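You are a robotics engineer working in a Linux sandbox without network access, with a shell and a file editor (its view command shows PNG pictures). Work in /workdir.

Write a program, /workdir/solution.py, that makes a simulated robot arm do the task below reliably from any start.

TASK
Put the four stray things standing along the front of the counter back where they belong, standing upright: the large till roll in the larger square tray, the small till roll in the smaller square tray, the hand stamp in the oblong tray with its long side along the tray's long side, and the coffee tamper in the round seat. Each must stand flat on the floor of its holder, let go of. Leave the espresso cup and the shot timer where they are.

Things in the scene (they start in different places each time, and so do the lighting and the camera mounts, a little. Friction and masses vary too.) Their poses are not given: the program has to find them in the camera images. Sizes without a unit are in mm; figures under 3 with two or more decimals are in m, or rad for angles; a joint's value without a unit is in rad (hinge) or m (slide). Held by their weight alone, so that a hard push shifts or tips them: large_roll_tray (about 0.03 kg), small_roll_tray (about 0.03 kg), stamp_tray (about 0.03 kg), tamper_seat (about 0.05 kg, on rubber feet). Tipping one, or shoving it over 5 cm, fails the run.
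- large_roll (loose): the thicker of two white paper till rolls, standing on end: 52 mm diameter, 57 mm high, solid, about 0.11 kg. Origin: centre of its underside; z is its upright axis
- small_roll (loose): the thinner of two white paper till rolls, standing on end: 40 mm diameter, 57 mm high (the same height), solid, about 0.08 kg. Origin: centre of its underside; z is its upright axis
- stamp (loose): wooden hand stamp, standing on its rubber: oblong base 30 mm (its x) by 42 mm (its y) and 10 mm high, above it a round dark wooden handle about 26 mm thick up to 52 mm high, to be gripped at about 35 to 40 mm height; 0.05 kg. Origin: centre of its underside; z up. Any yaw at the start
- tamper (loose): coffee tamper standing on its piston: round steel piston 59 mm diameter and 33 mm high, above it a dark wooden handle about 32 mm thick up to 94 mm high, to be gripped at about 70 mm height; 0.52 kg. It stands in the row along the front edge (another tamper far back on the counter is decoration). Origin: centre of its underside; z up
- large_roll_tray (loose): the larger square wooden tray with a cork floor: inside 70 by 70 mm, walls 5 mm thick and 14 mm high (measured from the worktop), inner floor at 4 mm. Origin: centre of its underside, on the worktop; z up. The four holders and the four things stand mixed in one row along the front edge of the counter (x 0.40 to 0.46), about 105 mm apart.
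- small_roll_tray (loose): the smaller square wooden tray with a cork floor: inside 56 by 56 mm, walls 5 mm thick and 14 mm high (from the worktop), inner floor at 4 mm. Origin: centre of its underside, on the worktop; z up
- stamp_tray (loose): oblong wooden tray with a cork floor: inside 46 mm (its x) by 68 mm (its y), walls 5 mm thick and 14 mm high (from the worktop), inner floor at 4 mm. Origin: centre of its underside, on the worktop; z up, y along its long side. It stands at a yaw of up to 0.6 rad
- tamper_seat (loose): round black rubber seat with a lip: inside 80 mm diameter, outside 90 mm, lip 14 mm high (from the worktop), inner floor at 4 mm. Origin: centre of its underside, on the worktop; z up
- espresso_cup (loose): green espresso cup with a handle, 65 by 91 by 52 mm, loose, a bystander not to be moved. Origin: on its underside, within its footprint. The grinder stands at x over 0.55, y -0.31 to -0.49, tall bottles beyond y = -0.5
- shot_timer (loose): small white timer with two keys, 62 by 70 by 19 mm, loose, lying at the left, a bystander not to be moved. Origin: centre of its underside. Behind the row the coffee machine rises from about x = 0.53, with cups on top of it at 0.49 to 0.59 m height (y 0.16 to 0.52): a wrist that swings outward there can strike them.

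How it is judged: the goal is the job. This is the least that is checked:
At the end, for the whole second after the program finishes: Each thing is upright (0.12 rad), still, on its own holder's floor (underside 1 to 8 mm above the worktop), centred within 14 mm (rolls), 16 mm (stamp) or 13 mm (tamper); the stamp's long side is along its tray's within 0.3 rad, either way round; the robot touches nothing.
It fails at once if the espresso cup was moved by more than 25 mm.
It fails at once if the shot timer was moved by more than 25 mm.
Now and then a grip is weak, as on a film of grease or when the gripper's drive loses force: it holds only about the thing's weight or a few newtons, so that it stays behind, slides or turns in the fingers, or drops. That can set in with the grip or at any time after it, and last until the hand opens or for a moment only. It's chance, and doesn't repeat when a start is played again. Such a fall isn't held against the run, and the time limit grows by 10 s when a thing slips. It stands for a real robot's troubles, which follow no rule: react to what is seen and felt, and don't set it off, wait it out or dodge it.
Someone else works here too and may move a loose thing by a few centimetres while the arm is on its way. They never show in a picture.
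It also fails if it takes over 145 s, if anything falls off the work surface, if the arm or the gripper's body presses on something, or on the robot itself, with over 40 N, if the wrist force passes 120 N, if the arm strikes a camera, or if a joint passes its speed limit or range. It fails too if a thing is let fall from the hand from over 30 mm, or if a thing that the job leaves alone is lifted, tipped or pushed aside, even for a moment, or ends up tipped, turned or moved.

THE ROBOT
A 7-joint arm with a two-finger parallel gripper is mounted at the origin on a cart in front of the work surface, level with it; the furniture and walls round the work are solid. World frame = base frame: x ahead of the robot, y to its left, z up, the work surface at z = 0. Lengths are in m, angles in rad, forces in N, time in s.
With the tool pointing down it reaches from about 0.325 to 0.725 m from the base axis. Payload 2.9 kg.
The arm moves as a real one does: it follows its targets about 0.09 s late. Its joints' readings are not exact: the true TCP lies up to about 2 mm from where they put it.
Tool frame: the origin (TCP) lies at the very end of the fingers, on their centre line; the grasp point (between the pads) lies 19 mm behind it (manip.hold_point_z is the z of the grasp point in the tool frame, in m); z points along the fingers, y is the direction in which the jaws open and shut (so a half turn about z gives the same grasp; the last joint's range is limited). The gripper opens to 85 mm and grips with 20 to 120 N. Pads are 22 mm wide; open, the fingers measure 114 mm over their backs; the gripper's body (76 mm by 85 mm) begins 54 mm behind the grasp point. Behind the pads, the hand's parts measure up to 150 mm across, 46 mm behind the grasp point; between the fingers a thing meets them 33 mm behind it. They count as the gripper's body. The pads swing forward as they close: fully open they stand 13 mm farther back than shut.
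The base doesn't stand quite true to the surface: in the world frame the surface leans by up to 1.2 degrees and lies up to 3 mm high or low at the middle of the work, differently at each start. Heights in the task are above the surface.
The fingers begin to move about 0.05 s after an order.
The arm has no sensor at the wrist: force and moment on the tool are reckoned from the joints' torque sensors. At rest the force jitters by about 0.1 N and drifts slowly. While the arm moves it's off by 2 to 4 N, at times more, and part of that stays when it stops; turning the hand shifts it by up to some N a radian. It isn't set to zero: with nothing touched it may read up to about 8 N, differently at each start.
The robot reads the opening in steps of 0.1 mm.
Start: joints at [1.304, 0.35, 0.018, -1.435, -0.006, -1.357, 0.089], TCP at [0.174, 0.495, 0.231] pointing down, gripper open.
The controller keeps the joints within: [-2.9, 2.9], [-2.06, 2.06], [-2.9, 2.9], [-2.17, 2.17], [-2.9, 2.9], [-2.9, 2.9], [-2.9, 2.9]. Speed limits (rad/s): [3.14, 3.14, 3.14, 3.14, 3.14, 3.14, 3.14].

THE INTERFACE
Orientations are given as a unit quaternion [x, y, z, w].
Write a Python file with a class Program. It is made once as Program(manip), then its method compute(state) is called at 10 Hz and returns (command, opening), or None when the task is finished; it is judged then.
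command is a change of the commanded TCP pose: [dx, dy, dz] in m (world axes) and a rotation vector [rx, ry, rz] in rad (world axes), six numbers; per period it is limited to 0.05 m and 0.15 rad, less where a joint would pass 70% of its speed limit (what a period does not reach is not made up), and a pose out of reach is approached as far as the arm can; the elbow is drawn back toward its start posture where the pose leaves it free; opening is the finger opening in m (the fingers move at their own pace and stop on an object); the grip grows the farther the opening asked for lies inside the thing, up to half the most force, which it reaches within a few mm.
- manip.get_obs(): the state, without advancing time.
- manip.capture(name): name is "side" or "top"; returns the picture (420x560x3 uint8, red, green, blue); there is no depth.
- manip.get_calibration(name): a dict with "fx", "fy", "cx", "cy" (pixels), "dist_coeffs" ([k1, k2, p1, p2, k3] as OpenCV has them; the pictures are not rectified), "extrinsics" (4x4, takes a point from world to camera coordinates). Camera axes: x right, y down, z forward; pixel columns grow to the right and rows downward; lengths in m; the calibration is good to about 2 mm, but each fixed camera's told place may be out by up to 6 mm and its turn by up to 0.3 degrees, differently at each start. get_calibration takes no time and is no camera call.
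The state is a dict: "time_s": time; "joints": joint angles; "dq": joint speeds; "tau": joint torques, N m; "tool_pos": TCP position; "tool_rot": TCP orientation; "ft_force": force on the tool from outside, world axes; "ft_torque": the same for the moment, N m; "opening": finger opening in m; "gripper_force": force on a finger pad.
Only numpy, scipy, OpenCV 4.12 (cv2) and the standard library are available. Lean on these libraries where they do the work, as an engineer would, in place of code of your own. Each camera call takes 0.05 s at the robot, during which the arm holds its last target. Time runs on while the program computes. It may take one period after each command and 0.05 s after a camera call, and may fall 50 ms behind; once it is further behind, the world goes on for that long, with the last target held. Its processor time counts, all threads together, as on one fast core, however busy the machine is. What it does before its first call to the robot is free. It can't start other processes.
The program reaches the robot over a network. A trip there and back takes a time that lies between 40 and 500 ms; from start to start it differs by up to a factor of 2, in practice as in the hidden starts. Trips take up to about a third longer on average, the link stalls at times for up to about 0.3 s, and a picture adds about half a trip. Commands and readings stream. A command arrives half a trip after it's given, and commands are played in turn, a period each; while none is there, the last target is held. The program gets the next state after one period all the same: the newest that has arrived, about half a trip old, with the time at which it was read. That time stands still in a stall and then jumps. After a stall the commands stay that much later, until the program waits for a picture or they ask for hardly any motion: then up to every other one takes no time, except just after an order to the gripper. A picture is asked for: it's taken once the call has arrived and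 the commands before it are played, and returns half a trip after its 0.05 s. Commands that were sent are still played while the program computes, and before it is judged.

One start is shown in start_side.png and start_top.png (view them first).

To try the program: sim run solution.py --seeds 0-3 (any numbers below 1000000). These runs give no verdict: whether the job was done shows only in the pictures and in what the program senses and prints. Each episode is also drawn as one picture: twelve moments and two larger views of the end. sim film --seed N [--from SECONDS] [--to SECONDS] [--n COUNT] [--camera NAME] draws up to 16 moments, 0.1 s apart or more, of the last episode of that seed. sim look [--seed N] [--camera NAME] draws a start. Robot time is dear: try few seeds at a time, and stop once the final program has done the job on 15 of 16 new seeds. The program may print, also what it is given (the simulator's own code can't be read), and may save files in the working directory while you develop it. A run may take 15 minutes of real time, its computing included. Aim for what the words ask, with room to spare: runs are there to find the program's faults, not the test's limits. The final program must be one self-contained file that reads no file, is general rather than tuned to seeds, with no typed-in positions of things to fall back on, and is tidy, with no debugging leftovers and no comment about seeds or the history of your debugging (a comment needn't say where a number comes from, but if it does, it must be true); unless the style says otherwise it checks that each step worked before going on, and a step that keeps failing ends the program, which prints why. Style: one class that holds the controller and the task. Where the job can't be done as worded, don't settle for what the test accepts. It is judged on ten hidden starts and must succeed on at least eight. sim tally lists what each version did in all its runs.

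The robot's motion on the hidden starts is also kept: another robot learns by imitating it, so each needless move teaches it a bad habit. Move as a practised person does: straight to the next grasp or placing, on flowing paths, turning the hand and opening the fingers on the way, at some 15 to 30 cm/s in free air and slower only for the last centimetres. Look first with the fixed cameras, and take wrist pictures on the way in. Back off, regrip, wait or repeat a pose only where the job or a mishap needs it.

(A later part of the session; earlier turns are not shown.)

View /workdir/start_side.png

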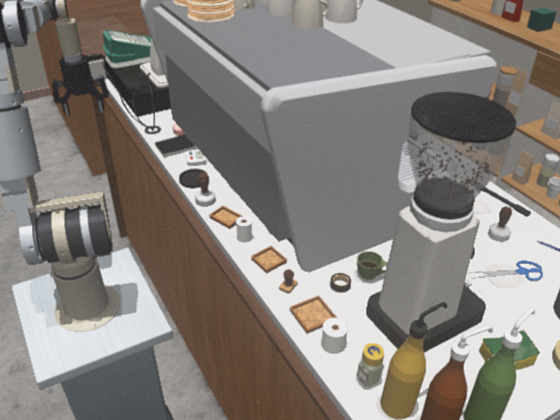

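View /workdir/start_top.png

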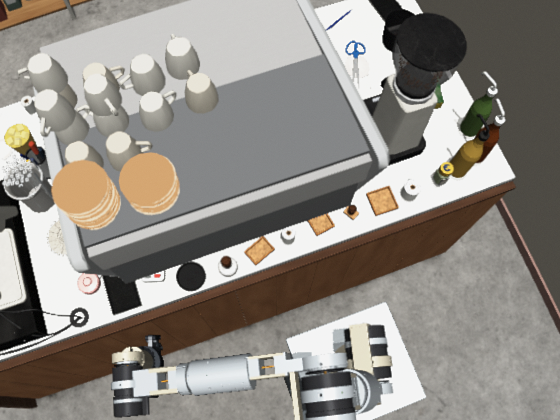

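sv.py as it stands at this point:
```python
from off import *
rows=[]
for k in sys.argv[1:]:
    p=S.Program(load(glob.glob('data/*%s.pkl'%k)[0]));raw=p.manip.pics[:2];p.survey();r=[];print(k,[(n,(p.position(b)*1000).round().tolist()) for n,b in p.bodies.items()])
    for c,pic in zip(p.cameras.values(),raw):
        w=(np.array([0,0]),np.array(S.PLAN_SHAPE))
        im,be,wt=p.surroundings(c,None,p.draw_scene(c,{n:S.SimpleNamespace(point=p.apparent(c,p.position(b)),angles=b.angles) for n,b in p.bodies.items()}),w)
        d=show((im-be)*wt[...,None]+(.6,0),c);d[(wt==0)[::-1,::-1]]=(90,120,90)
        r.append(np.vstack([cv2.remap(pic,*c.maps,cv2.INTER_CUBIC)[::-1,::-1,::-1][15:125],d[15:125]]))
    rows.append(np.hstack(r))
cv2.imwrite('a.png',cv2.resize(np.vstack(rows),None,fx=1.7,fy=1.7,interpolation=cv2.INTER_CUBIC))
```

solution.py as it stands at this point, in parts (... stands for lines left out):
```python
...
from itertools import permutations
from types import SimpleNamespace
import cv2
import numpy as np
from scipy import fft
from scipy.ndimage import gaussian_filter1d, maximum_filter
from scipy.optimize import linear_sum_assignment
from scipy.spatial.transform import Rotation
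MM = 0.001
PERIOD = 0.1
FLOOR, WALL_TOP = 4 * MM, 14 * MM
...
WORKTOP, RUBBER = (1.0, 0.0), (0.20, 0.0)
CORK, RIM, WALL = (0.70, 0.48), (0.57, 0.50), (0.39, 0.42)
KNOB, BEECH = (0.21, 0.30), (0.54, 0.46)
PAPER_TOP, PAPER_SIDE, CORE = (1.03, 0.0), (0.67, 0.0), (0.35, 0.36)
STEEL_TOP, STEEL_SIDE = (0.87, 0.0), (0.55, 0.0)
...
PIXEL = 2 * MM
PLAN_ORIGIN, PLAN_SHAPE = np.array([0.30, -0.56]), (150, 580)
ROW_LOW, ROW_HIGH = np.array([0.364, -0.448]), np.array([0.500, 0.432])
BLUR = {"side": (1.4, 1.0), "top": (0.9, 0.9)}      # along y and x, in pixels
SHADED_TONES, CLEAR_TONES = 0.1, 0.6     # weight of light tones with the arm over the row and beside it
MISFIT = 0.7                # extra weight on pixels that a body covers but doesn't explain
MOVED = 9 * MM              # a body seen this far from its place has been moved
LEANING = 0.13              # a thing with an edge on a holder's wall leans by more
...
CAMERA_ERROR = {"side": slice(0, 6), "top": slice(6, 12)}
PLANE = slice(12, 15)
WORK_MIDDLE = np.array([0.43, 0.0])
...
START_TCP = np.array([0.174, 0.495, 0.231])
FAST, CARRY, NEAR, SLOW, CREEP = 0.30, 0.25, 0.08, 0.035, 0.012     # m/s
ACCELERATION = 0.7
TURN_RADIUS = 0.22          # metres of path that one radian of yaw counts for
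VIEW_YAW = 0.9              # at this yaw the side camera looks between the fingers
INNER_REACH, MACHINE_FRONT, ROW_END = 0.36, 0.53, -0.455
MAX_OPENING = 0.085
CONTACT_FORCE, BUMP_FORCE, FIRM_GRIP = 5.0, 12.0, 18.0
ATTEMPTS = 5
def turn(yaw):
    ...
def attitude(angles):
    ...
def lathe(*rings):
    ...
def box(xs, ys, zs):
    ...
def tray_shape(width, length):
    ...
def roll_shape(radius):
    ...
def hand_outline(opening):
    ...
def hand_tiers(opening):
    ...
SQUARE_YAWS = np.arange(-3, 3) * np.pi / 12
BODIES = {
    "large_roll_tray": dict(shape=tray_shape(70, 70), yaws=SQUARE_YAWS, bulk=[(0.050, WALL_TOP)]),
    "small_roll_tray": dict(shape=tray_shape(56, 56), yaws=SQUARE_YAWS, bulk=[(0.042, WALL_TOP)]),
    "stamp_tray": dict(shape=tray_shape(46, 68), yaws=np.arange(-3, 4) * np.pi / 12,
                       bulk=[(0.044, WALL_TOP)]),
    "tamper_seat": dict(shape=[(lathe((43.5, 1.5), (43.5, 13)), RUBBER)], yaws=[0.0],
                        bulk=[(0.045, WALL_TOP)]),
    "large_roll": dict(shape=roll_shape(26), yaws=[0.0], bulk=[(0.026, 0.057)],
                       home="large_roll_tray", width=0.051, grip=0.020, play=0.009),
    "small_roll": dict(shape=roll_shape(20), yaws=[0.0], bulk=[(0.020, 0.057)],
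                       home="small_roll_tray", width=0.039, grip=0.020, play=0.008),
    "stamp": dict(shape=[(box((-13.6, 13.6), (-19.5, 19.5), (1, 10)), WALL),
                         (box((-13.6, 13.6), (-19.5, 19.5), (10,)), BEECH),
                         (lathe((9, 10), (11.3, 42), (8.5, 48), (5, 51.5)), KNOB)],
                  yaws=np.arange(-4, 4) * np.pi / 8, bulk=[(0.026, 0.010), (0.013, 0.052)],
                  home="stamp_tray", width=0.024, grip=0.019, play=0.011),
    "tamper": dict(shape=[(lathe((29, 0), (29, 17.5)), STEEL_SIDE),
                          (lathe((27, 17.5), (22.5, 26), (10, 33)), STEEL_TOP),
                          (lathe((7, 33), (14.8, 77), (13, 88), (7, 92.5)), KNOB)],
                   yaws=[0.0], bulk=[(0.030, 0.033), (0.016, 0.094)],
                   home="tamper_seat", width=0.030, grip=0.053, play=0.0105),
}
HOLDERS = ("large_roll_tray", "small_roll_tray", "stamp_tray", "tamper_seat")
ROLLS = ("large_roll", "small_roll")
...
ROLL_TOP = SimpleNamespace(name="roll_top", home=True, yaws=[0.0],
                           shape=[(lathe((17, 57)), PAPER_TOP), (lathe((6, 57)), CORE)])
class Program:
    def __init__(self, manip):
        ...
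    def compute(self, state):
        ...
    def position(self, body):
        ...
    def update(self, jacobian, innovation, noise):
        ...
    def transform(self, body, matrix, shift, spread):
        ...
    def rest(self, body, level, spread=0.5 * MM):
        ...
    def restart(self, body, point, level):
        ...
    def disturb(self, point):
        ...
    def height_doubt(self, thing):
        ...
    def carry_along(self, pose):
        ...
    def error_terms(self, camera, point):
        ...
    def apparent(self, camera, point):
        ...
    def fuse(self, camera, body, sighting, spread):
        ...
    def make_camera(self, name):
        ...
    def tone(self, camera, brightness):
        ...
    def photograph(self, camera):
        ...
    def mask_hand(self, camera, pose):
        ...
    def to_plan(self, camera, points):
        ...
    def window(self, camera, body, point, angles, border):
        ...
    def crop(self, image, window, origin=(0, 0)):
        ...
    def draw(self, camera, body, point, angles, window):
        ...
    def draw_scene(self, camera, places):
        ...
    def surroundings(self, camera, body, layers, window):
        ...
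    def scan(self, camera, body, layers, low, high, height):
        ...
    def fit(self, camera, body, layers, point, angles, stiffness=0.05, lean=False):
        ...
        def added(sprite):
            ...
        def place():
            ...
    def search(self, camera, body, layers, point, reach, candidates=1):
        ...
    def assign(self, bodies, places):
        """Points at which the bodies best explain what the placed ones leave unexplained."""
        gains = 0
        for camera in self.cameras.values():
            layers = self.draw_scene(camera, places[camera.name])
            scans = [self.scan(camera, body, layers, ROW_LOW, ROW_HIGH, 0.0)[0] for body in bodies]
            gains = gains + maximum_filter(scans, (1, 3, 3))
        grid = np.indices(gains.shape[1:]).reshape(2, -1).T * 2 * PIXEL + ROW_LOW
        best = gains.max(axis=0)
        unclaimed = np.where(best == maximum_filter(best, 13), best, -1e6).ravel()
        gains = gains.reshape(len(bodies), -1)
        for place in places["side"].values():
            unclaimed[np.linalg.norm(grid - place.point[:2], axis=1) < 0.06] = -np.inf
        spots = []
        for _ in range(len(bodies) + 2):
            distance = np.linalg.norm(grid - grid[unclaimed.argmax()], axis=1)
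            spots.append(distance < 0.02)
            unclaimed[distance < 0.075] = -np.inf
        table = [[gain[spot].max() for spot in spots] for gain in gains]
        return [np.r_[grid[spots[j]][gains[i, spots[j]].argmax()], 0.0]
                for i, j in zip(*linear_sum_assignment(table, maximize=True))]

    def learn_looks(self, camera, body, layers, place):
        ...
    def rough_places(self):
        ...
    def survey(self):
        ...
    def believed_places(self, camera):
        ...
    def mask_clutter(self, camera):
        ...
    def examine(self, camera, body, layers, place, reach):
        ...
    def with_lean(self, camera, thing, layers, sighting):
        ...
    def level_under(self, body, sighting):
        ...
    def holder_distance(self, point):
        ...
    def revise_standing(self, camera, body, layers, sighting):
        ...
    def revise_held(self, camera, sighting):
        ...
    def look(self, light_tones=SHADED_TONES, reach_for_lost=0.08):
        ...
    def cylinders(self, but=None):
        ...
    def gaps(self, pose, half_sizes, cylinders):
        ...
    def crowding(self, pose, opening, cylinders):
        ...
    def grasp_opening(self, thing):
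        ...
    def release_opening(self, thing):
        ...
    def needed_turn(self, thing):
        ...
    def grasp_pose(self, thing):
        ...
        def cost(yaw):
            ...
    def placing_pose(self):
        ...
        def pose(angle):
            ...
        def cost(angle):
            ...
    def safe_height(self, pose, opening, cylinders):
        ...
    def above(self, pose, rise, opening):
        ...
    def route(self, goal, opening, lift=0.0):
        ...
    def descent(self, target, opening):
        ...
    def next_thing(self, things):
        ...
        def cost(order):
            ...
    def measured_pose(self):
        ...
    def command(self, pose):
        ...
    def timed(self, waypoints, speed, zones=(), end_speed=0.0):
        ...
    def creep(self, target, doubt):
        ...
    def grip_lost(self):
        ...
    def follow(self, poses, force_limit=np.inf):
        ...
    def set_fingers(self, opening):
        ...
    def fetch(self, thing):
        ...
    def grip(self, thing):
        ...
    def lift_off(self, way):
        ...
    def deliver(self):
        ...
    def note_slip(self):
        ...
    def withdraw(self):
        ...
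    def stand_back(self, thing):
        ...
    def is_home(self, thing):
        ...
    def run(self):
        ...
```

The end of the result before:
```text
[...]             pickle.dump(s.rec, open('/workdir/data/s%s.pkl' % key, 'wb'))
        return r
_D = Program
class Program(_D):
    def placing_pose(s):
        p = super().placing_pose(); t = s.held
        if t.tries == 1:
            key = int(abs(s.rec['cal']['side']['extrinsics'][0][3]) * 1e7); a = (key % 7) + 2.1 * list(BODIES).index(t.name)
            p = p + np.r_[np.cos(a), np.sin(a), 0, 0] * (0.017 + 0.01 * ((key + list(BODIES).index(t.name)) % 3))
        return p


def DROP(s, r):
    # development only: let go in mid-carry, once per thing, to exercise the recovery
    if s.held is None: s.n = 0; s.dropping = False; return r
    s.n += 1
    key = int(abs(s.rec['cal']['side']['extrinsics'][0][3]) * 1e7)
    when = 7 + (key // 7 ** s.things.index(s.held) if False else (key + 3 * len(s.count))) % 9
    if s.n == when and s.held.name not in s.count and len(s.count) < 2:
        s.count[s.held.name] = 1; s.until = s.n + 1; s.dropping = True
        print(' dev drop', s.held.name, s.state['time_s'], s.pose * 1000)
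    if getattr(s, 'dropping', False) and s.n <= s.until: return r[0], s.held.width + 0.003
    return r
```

```bash
cd /workdir && sed -n 260,304p solution.py; cat off.py; cat sv2.py; export OMP_NUM_THREADS=1; python3 surv.py '[pqs]*' 1
```

```text

    def tone(self, camera, brightness):
        """Brightness with the light tones, in which shadows show, pressed together."""
        return np.minimum(brightness, 0.38 + camera.light_tones * (brightness - 0.38))

    def photograph(self, camera):
        """Take a picture as a plan view of brightness and redness; the first one sets contrast and mask."""
        picture = self.manip.capture(camera.name).astype(np.float32)
        plan = np.maximum(cv2.remap(picture, *camera.maps, cv2.INTER_CUBIC), 1)
        first, last = ((np.array([ROW_LOW, ROW_HIGH]) - PLAN_ORIGIN) / PIXEL).astype(int)
        row = np.s_[first[0]:last[0]:2, first[1]:last[1]:2]
        sums = plan[row].sum(axis=2)
        plan /= np.median(plan[row][sums > 0.9 * np.percentile(sums, 90)], axis=0)
        if camera.gamma is None:
            # Long dark stretches are the counter's front and the machine, which hides part of the row.
            blue = plan[..., 2].copy()
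            blue[:, :first[1] // 2] = 1
            closed = cv2.morphologyEx(blue, cv2.MORPH_CLOSE, np.ones((1, 201), np.uint8))
            light = cv2.morphologyEx(np.float32(closed > 0.85), cv2.MORPH_CLOSE, np.ones((25, 1), np.uint8))
            camera.open_worktop = cv2.erode(light, np.ones((3, 3), np.uint8))
            # The darkest patch in the row is the rubber seat.
            darkest = np.percentile(plan[row].mean(axis=2)[camera.open_worktop[row] > 0], 2)
            camera.gamma = float(np.clip(np.log(RUBBER[0]) / np.log(darkest), 0.6, 2.2))
        plan **= camera.gamma
        brightness = plan.mean(axis=2)
        # Redness is a ratio, which shadows hardly change, and ignores the faint tints of the lamps.
        redness = np.maximum((plan[..., 0] - plan[..., 2]) / (brightness + 0.1) - 0.08, 0)
        camera.image = np.dstack([brightness, redness])
        camera.weight = camera.open_worktop.copy()

    def mask_hand(self, camera, pose):
        point = self.apparent(camera, pose[:3])
        for part in hand_outline(self.state["opening"]):
            pixels = self.to_plan(camera, part @ turn(pose[3]).T + point)
            cv2.fillConvexPoly(camera.weight, cv2.convexHull(np.rint(pixels[:, ::-1]).astype(np.int32)), 0.0)

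    def to_plan(self, camera, points):
        """(Row, column) at which points show in the plan view."""
        rays = points - camera.centre
        return (camera.centre[:2] - rays[:, :2] * camera.centre[2] / rays[:, 2:] - PLAN_ORIGIN) / PIXEL

    def window(self, camera, body, point, angles, border):
        """First corner and size of the part of the plan view that the body covers."""
        points = np.vstack([part for part, _ in body.shape]) @ attitude(angles).T + point
        pixels = self.to_plan(camera, points)
import pickle,glob,time,sys,numpy as np,cv2
import solution as S
np.set_printoptions(precision=1,suppress=True,linewidth=200)
def show(a,c): return np.clip(np.dstack([a[...,0]-a[...,1]/4,a[...,0],a[...,0]+a[...,1]/4])*200/(.38+.62*c.light_tones),0,255).astype('u1')[::-1,::-1]
class M:
    hold_point_z=-.0187
    def __init__(s,cal,pics): s.cal=cal;s.pics=list(pics)
    def capture(s,n): return s.pics.pop(0)
    def get_calibration(s,n): return s.cal[n]
def load(f):
    d=pickle.load(open(f,'rb'))
    if 'calls' in d: return M(d['cal'],[v for k,v in d['calls'] if k=='capture'])
    return M({c:d[c+'_cal'] for c in('side','top')},[d['side'],d['top']])
if __name__=='__main__':
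  lsa=S.linear_sum_assignment
  def spy(t,maximize):
    t=np.array(t);i,j=lsa(t,maximize=True);best=t[i,j].sum();m=[]
    for a,b in zip(i,j):
        u=t.copy();u[a,b]=-1e6;x,y=lsa(u,maximize=True);m.append(best-u[x,y].sum())
    out.append('%s/%s'%(t[i,j],np.array(m)));return i,j
  S.linear_sum_assignment=spy
  for tones in map(float,sys.argv[2:]):
    S.CLEAR_TONES=tones;print(tones)
    for f in sorted(glob.glob('data/'+sys.argv[1])):
      out=[];p=S.Program(load(f));ms=[];fu=p.fuse;p.fuse=lambda c,b,s,x:(ms.append(s.match),fu(c,b,s,x));t=time.process_time();p.survey()
      print(f[5:-4],'%.2f'%(time.process_time()-t),*out,len(ms),'%.2f'%min(ms),p.mean[12:15]*1000,[round(c.gamma,2) for c in p.cameras.values()])
from off import *
p=S.Program(load('data/s%s.pkl'%sys.argv[1]));raw=p.manip.pics[:2]
a=p.assign
def assign(n,pl):
    r=a(n,pl);print({k:v*1000 for k,v in r.items()});return r
p.assign=assign
lsa=S.linear_sum_assignment
S.linear_sum_assignment=lambda t,maximize:(print(np.array(t)),lsa(t,maximize=True))[1]
try:p.survey()
except Exception as e:print(e)
r=[]
for c,pic in zip(p.cameras.values(),raw):
    print(c.gamma);d=show(c.image,c);d[(c.weight==0)[::-1,::-1]]=(90,120,90)
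    r.append(np.vstack([cv2.remap(pic,*c.maps,cv2.INTER_CUBIC)[::-1,::-1,::-1][15:125],d[15:125]]))
cv2.imwrite('a.png',cv2.resize(np.vstack(r),None,fx=3,fy=3,interpolation=cv2.INTER_CUBIC))
p0_857 0.32 110 [26.4  5.8  0.   0. ] 124 size 55.0 n 16 res 0.8 tamper minscore 0.94 [-0.   1.7 11.1]
p1_560 0.32 76 [8.5 4.7 0.  0. ] 108 size 68.4 n 16 res 0.9 tamper minscore 0.74 [ 0.2  1.1 14.8]
p2_814 0.31 100 [28.1  6.7  0.   0. ] 113 size 126.3 n 16 res 0.3 large_roll_tray minscore 0.94 [-0.4  0.9 -3.4]
p3_435 0.31 99 [29.4  3.   0.   0. ] 125 size 74.4 n 16 res 1.1 small_roll minscore 0.99 [-0.7 -1.8  3. ]
p4_56 0.32 93 [25.2  6.   0.   0. ] 118 size 126.1 n 16 res 0.8 tamper minscore 0.81 [ 0.  -0.7  0.9]
p5_439 0.32 91 [4.6 3.8 0.  0. ] 119 size 84.3 n 16 res 0.5 tamper_seat minscore 0.99 [0.5 0.5 0.5]
p6_495 0.32 109 [6.  4.8 0.  0. ] 99 size 140.1 n 16 res 0.5 large_roll_tray minscore 0.69 [ 0.1 -0.4 20.5]
p7_765 0.32 116 [5.9 5.6 0.  0. ] 121 size 150.6 n 16 res 0.5 small_roll minscore 0.96 [-0.1  0.5 15.9]
q0317 0.32 112 [5.7 4.1 0.  0. ] 100 size 73.2 n 16 res 0.4 small_roll minscore 0.81 [-0.5 -0.6  3. ]
q0530 0.33 77 [9.3 1.  0.  0. ] 90 size 34.7 n 15 res 0.9 large_roll minscore 0.74 [  0.8   1.9 -18.8]
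q0831 0.34 81 [18.1  4.1  0.   0. ] 102 size 160.1 n 16 res 0.5 tamper minscore 0.53 [ -0.  -0. -13.]
q0892 0.37 81 [2.5 0.8 0.  0. ] 50 size 46.0 n 16 res 4.4 small_roll minscore 0.58 [ 0.7  2.4 -5.7]
q0901 0.36 113 [ 3.3  3.3  0.  -0. ] 98 size 20.3 n 16 res 0.8 tamper_seat minscore 0.85 [-0.2  0.2 16. ]
q1686 0.36 102 [29.4 12.1  0.   0. ] 100 size 162.9 n 16 res 0.6 small_roll minscore 0.79 [-0.6 -0.5 11.5]
q2125 0.33 112 [7.1 4.7 0.  0. ] 116 size 159.6 n 16 res 0.7 stamp minscore 0.93 [-0.   0.5  6.8]
q2292 0.35 133 [11.2  4.6  0.   0. ] 92 size 109.9 n 16 res 0.3 tamper_seat minscore 0.62 [-0.2  0.2 -0.3]
q2688 0.34 103 [6.4 4.3 0.  0. ] 88 size 143.2 n 16 res 0.5 small_roll minscore 0.67 [-0.2  0.8 10.8]
q2985 0.35 89 [22.6  2.7  0.   0. ] 104 size 162.6 n 16 res 0.4 tamper minscore 0.66 [-0.8 -1.2  2.9]
q3061 0.36 64 [20.6  3.5 -0.  -0. ] 138 size 117.8 n 16 res 0.6 tamper minscore 0.74 [-0.3 -2.7 10.7]
q3132 0.36 72 [13.7  9.1  0.   0. ] 53 size 7.5 n 14 res 0.7 tamper minscore 0.80 [-1.2  0.4 10.8]
q3400 0.36 86 [18.5  4.9  0.   0. ] 80 size 68.1 n 16 res 0.4 large_roll minscore 0.49 [-0.4 -0.2 -9.7]
q3866 0.35 95 [15.6  2.9  0.   0. ] 129 size 97.7 n 16 res 0.7 tamper_seat minscore 0.86 [0.6 1.  3.7]
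q4152 0.35 61 [37.2  4.5  0.   0. ] 111 size 98.3 n 15 res 0.4 tamper_seat minscore 0.93 [-0.9  0.4 -5.9]
q4319 0.36 114 [18.2  6.4  0.9  0. ] 122 size 18.0 n 16 res 0.8 large_roll minscore 0.77 [-0.3  1.8  1.8]
q4462 0.34 100 [23.   4.9  0.   0. ] 133 size 95.8 n 16 res 0.7 small_roll minscore 0.86 [ 0.1 -1.   5.7]
q4719 0.34 85 [27.  1.  0.  0.] 69 size 62.6 n 14 res 0.3 small_roll_tray minscore 0.83 [-0.1 -0.7 10.4]
q6353 0.33 105 [5.2 5.1 0.  0. ] 102 size 58.1 n 16 res 0.3 tamper minscore 0.93 [-0.3 -0.6  8.9]
q6657 0.35 117 [17.7  5.   0.   0. ] 106 size 67.3 n 16 res 0.7 large_roll minscore 0.82 [ 0.2 -1.4 -9. ]
q6795 0.34 99 [5.3 3.8 0.  0. ] 100 size 153.9 n 16 res 0.4 tamper minscore 0.79 [-0.3  1.4 -8.2]
q6802 0.37 91 [31.9  4.2  0.   0. ] 110 size 55.5 n 16 res 0.6 tamper minscore 0.85 [-0.3 -1.2 16. ]
q6826 0.35 100 [28.3  6.4  0.   0. ] 108 size 89.3 n 16 res 1.1 large_roll minscore 0.89 [-0.3 -1.2  8.4]
q6985 0.34 114 [15.5  6.4  0.   0. ] 137 size 106.5 n 16 res 1.0 tamper minscore 0.99 [-0.1 -1.  -3. ]
q7744 0.35 86 [12.   4.2  0.   0. ] 122 size 96.3 n 16 res 0.5 small_roll minscore 0.81 [  0.4   2.5 -12.6]
q7910 0.35 96 [5.4 4.2 0.  0. ] 112 size 78.6 n 15 res 1.2 tamper minscore 0.70 [ 0.4  3.7 10. ]
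q8025 0.35 62 [18.7  7.9  0.   0. ] 88 size 39.6 n 16 res 0.8 stamp minscore 0.53 [-0.2  1.4  6.9]
q8175 0.33 128 [5.1 4.8 0.  0. ] 103 size 82.9 n 16 res 0.8 tamper minscore 0.89 [  0.1   2.7 -12.8]
q8653 0.35 106 [9.5 6.4 0.  0. ] 124 size 144.2 n 16 res 0.8 tamper minscore 0.80 [ 0.1 -1.1 -5.3]
q9163 0.34 94 [5.3 4.5 0.  0. ] 108 size 99.2 n 16 res 0.4 small_roll minscore 0.82 [-0.   0.6 12. ]
q9239 0.35 108 [21.8  5.5  0.   0. ] 112 size 287.8 n 16 res 0.6 tamper_seat minscore 0.76 [-0.   0.9 -4. ]
q9513 0.34 98 [47.8 10.7  0.   0. ] 113 size 139.9 n 16 res 0.4 large_roll_tray minscore 0.87 [-0.3  0.3 -1.5]
s0219 0.33 111 [6.2 3.1 0.  0. ] 98 size 97.4 n 16 res 0.5 small_roll minscore 0.92 [-0.5  0.  13.4]
s0529 0.35 85 [22.9 15.8  0.   0. ] 81 size 52.0 n 16 res 0.5 tamper minscore 0.89 [-0.6 -1.8 15. ]
s2095 0.35 105 [12.4  5.7  0.   0. ] 129 size 30.1 n 16 res 0.6 large_roll minscore 0.98 [-0.1 -0.4  6.4]
s3040 0.32 101 [ 6.3  4.   0.  -0. ] 99 size 105.5 n 16 res 0.3 large_roll minscore 0.85 [  0.3  -0.1 -10.1]
s3763 0.35 92 [17.7  7.1  0.   0. ] 114 size 142.9 n 16 res 0.6 tamper minscore 0.92 [ 0.2 -0.8 -0.7]
s4334 0.34 91 [4.8 4.5 0.  0. ] 59 size 44.1 n 16 res 0.4 stamp_tray minscore 0.82 [-0.6  0.3 -6.7]
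s4413 0.35 76 [26.   6.3  0.   0. ] 101 size 225.3 n 16 res 0.5 tamper minscore 0.72 [ 0.4 -1.1 13. ]
s5458 0.34 121 [5.2 3.3 0.  0. ] 76 size 119.4 n 16 res 0.4 large_roll minscore 0.98 [ 0.2  0.1 -2.7]
s5631 0.34 66 [25.2 12.9  0.   0. ] 111 size 146.3 n 16 res 0.5 large_roll minscore 0.80 [-0.5 -0.3 12.9]
s6075 0.34 84 [5.  3.3 0.  0. ] 63 size 71.5 n 16 res 0.9 tamper minscore 0.81 [-0.6 -0.9 -8.8]
s6399 0.35 104 [6.1 4.1 0.  0. ] 103 size 86.5 n 16 res 0.4 tamper minscore 0.85 [ 0.   0.4 10.8]
s7271 0.35 100 [15.   6.4  0.   0. ] 94 size 143.4 n 16 res 0.4 large_roll minscore 0.77 [ 0.   0.6 -9.4]
s7310 0.35 96 [8.3 4.  0.  0. ] 72 size 101.3 n 16 res 0.6 tamper_seat minscore 0.85 [  0.1   2.6 -19.7]
s7654 0.35 58 [18.7  3.5  0.   0. ] 112 size 113.4 n 16 res 2.3 tamper minscore 0.96 [ 0.   2.8 -3.5]
s8754 0.34 135 [19.3  6.8  0.   0. ] 123 size 163.1 n 16 res 0.3 stamp minscore 1.00 [-0.3 -0.3 -2.6]
```

```bash
cd /workdir && export OMP_NUM_THREADS=1; cp solution.py v_before.py; sed -i 's/maximum_filter(scans, (1, 3, 3))/maximum_filter(scans, (1, 5, 5))/' solution.py; python3 surv.py '[pqs]*' 1 | awk '{print}' | grep -E 'q0530|q0892|q4719|q3132|s7654|q4319|q0901|q4152|q7910| res [2-9]| n 1[0-4]'; python3 sv.py q0530 q0892 q4719
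```

View /workdir/a.png

```text
q0530 0.33 97 [15.1  1.   0.   0. ] 29 size 35.0 n 15 res 0.9 large_roll minscore 0.74 [  0.8   1.9 -18.8]
q0892 0.34 90 [4.4 2.7 0.  0. ] 50 size 44.3 n 16 res 4.0 large_roll_tray minscore 0.58 [ 0.7  2.5 -5.7]
q0901 0.33 108 [3.8 3.6 0.  0. ] 98 size 20.3 n 16 res 0.8 tamper_seat minscore 0.85 [-0.2  0.2 16. ]
q3132 0.34 115 [15.7 15.   0.   0. ] 78 size 70.6 n 16 res 0.9 small_roll minscore 0.80 [-1.2  0.5 10. ]
q4152 0.33 81 [39.6  7.6  1.6  0. ] 118 size 102.3 n 16 res 0.5 tamper_seat minscore 0.93 [-0.8 -0.2 -5.8]
q4319 0.34 113 [18.2  6.4  0.9  0. ] 123 size 18.0 n 16 res 0.8 large_roll minscore 0.77 [-0.3  1.8  1.8]
q4719 0.32 108 [31.6  4.7  0.   0. ] 90 size 139.5 n 16 res 0.5 small_roll minscore 0.85 [-0.  -2.  10.9]
q7910 0.34 111 [10.5  4.2  0.   0. ] 123 size 95.5 n 16 res 1.2 tamper minscore 0.70 [ 0.4  3.7 10. ]
s7654 0.39 61 [18.7  6.4  0.   0. ] 117 size 113.4 n 16 res 2.3 tamper minscore 0.96 [ 0.   2.8 -3.5]
q0530 [('large_roll_tray', [422.0, 143.0, -2.0]), ('small_roll_tray', [421.0, 364.0, -6.0]), ('stamp_tray', [446.0, -276.0, 6.0]), ('tamper_seat', [446.0, -54.0, 2.0]), ('large_roll', [421.0, 248.0, -4.0]), ('small_roll', [440.0, -371.0, 8.0]), ('stamp', [443.0, -174.0, 4.0]), ('tamper', [437.0, 37.0, -0.0])]
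q0892 [('large_roll_tray', [446.0, -65.0, 1.0]), ('small_roll_tray', [431.0, 140.0, -0.0]), ('stamp_tray', [448.0, -275.0, 2.0]), ('tamper_seat', [425.0, 352.0, -1.0]), ('large_roll', [450.0, -162.0, 2.0]), ('small_roll', [445.0, 43.0, 0.0]), ('stamp', [439.0, -380.0, 3.0]), ('tamper', [415.0, 253.0, -1.0])]
q4719 [('large_roll_tray', [451.0, -274.0, -3.0]), ('small_roll_tray', [446.0, -63.0, -1.0]), ('stamp_tray', [425.0, 156.0, 2.0]), ('tamper_seat', [426.0, 364.0, 4.0]), ('large_roll', [446.0, 40.0, 0.0]), ('small_roll', [419.0, 257.0, 3.0]), ('stamp', [435.0, -167.0, -2.0]), ('tamper', [440.0, -367.0, -4.0])]
```

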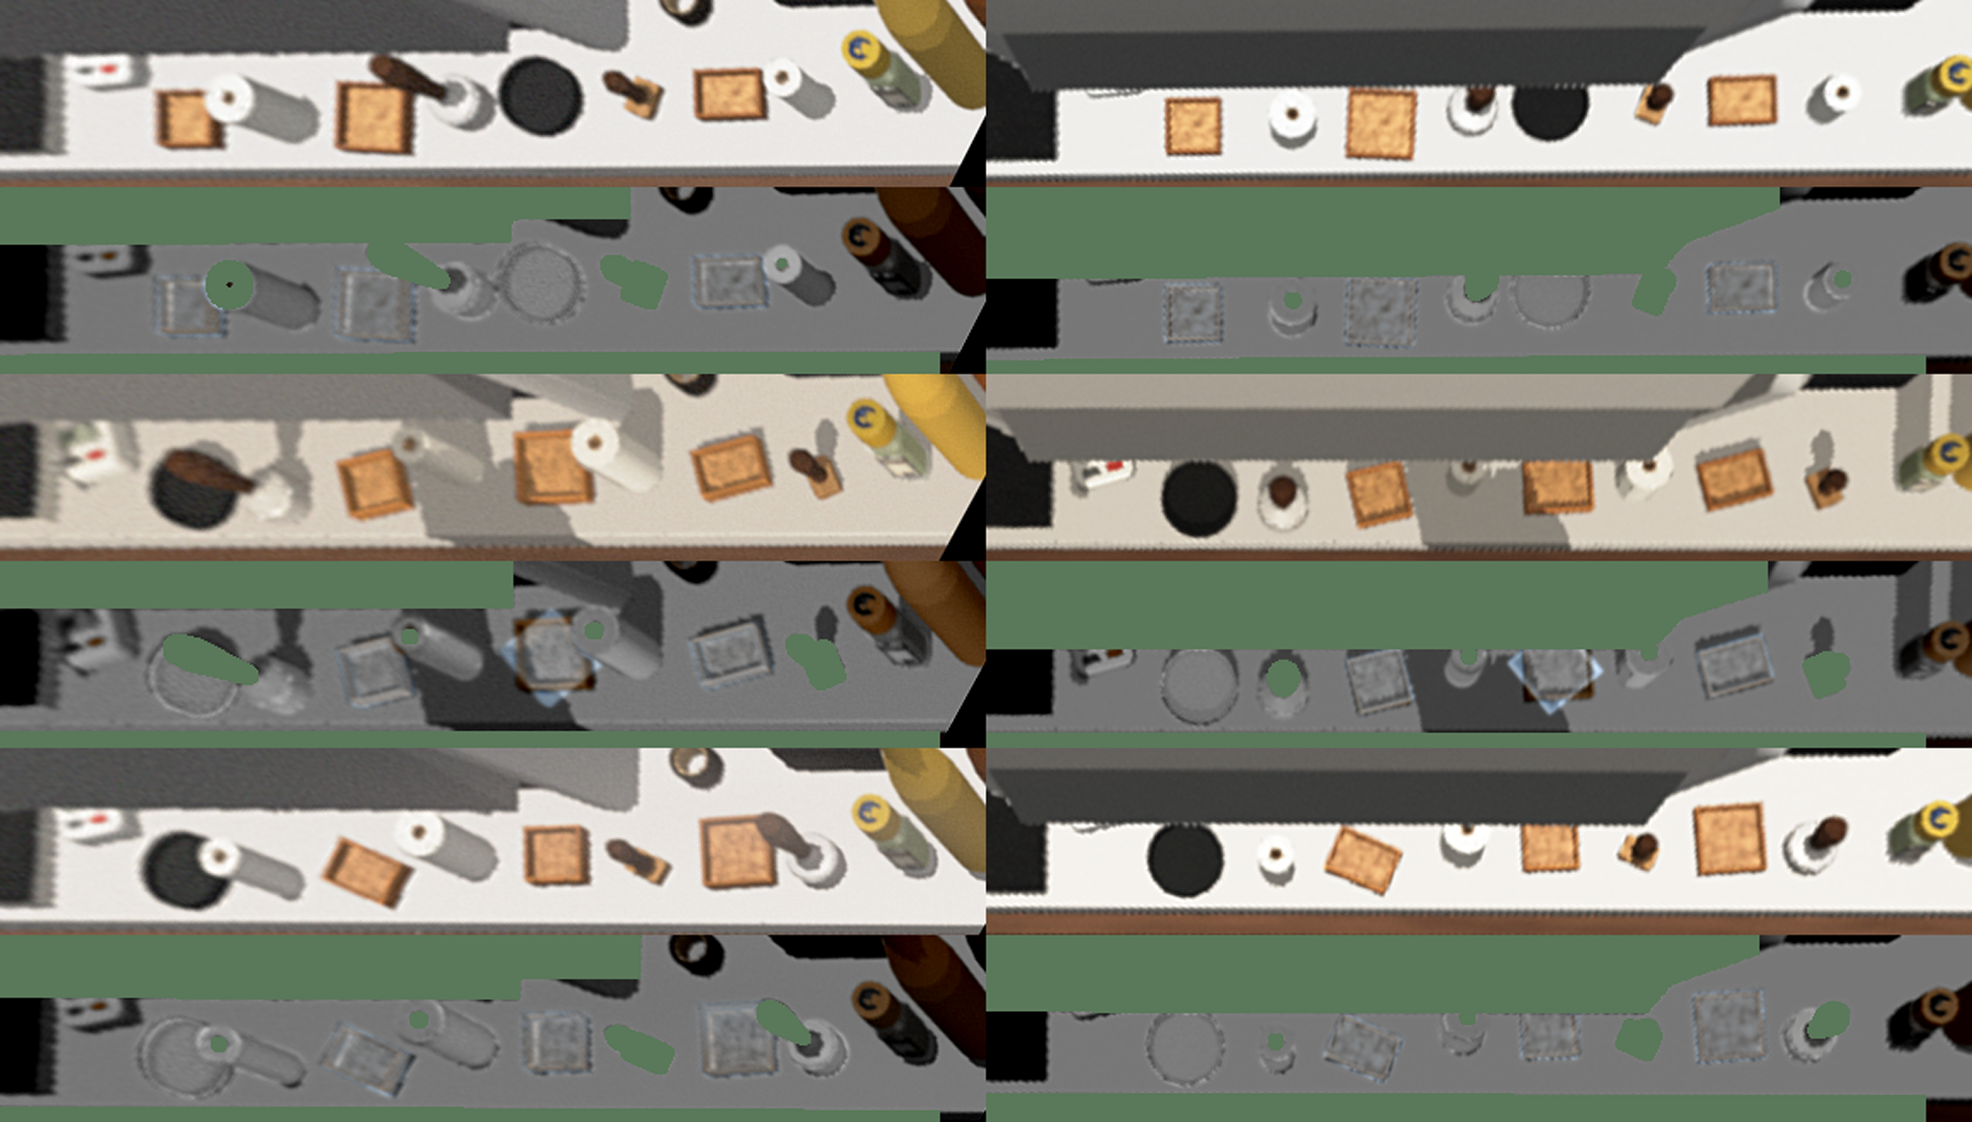

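```bash
cd /workdir && export OMP_NUM_THREADS=1; cat > t4.py <<'E'
from off import *
for k in sys.argv[1:]:
    p=S.Program(load(glob.glob('data/*%s.pkl'%k)[0]))
    a=p.assign
    def assign(n,pl):
        r=a(n,pl);print([ (v[:2]*1000).round().tolist() for v in r]);return r
    p.assign=assign
    rp=p.rough_places;PL=[];p.rough_places=lambda:(PL.append(rp()),PL[0])[1]
    p.survey()
    for c in PL[0]:
        for n,s in PL[0][c].items(): print(k,c,n,s.point[:2]*1000,'yaw %.2f m %.2f sh %.2f gain %.1f'%(s.angles[2],s.match,s.share,s.gain))
    print({k:np.round(v,2).tolist() for k,v in p.cameras['side'].looks.items() if 'roll' == k[0][-4:]})
E
python3 t4.py q0530 q0892
```

```text
[[420.0, 140.0], [416.0, 360.0], [444.0, -276.0], [444.0, -56.0]]
[[412.0, 248.0], [436.0, -392.0]]
[[440.0, -176.0], [432.0, 36.0]]
q0530 side large_roll_tray [426.6 149.2] yaw -0.05 m 0.90 sh 1.00 gain 651.9
q0530 side small_roll_tray [424.5 365.2] yaw 0.00 m 0.48 sh 1.00 gain 262.4
q0530 side stamp_tray [ 453.7 -265.2] yaw 0.02 m 0.88 sh 1.00 gain 415.8
q0530 side tamper_seat [451.3 -44.5] yaw 0.00 m 0.95 sh 1.00 gain 1032.3
q0530 side large_roll [419.3 263.2] yaw 0.00 m 1.04 sh 1.00 gain 48.1
q0530 side small_roll [ 439.4 -388.7] yaw 0.00 m -0.82 sh 1.00 gain -9.3
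q0530 side stamp [ 449.8 -163.5] yaw 1.21 m 0.88 sh 1.00 gain 254.3
q0530 side tamper [441.7  44.9] yaw 0.00 m 0.96 sh 0.99 gain 389.4
q0530 top large_roll_tray [420.7 134.8] yaw -0.06 m 0.68 sh 0.99 gain 365.9
q0530 top small_roll_tray [418.1 354.7] yaw -0.01 m 0.74 sh 1.00 gain 271.8
q0530 top stamp_tray [ 448.4 -288.3] yaw 0.02 m 0.74 sh 1.00 gain 303.0
q0530 top tamper_seat [445.5 -63.4] yaw 0.00 m 1.02 sh 0.74 gain 733.2
q0530 top large_roll [417.9 240.3] yaw 0.00 m 1.08 sh 1.00 gain 13.6
q0530 top small_roll [ 442.5 -384.2] yaw 0.00 m 1.04 sh 1.00 gain 12.8
q0530 top stamp [ 444.7 -184.5] yaw 1.21 m 0.92 sh 0.98 gain 157.4
q0530 top tamper [436.4  28.7] yaw 0.00 m 0.86 sh 0.74 gain 115.6
{('large_roll', (0.67, 0.0)): [0.72, -0.0], ('large_roll', (1.03, 0.0)): [0.92, 0.09], ('large_roll', (0.35, 0.36)): [0.92, 0.03], ('small_roll', (0.67, 0.0)): [0.86, 0.0], ('small_roll', (1.03, 0.0)): [0.81, -0.0], ('small_roll', (0.35, 0.36)): [0.48, 0.07]}
[[444.0, -64.0], [428.0, 140.0], [448.0, -276.0], [420.0, 352.0]]
[[448.0, -164.0], [448.0, 48.0]]
[[436.0, -380.0], [412.0, 252.0]]
q0892 side large_roll_tray [447.7 -50.7] yaw 0.68 m 0.70 sh 1.00 gain 489.2
q0892 side small_roll_tray [435.3 148.3] yaw 0.26 m 1.05 sh 1.00 gain 566.2
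q0892 side stamp_tray [ 455.  -267.5] yaw 0.28 m 1.09 sh 1.00 gain 528.7
q0892 side tamper_seat [428.9 359.8] yaw 0.00 m 0.93 sh 1.00 gain 1071.3
q0892 side large_roll [ 455.9 -153.3] yaw 0.00 m 0.95 sh 1.00 gain 10.7
q0892 side small_roll [454.2  51.9] yaw 0.00 m 0.36 sh 1.00 gain 4.6
q0892 side stamp [ 445.2 -372.4] yaw -1.18 m 1.01 sh 1.00 gain 246.7
q0892 side tamper [420.1 261.2] yaw 0.00 m 0.49 sh 1.00 gain 88.7
q0892 top large_roll_tray [443.9 -71.6] yaw 0.06 m 0.79 sh 0.72 gain 321.6
q0892 top small_roll_tray [426.  136.3] yaw 0.23 m 0.79 sh 1.00 gain 294.0
q0892 top stamp_tray [ 442.9 -279.3] yaw 0.25 m 0.81 sh 1.00 gain 319.3
q0892 top tamper_seat [420.3 347.6] yaw 0.00 m 1.03 sh 0.99 gain 983.2
q0892 top large_roll [ 444.6 -166.1] yaw 0.00 m 0.84 sh 0.90 gain 9.4
q0892 top small_roll [443.5  38.7] yaw 0.00 m 0.61 sh 0.96 gain 7.1
q0892 top stamp [ 433.1 -384.5] yaw -1.18 m 0.86 sh 1.00 gain 169.7
q0892 top tamper [411.9 249.8] yaw 0.00 m 0.71 sh 1.00 gain 115.2
{('large_roll', (0.67, 0.0)): [0.96, -0.0], ('large_roll', (1.03, 0.0)): [1.15, -0.0], ('large_roll', (0.35, 0.36)): [0.31, 0.39], ('small_roll', (0.67, 0.0)): [0.74, 0.0], ('small_roll', (1.03, 0.0)): [0.8, -0.01], ('small_roll', (0.35, 0.36)): [0.32, 0.29]}
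```

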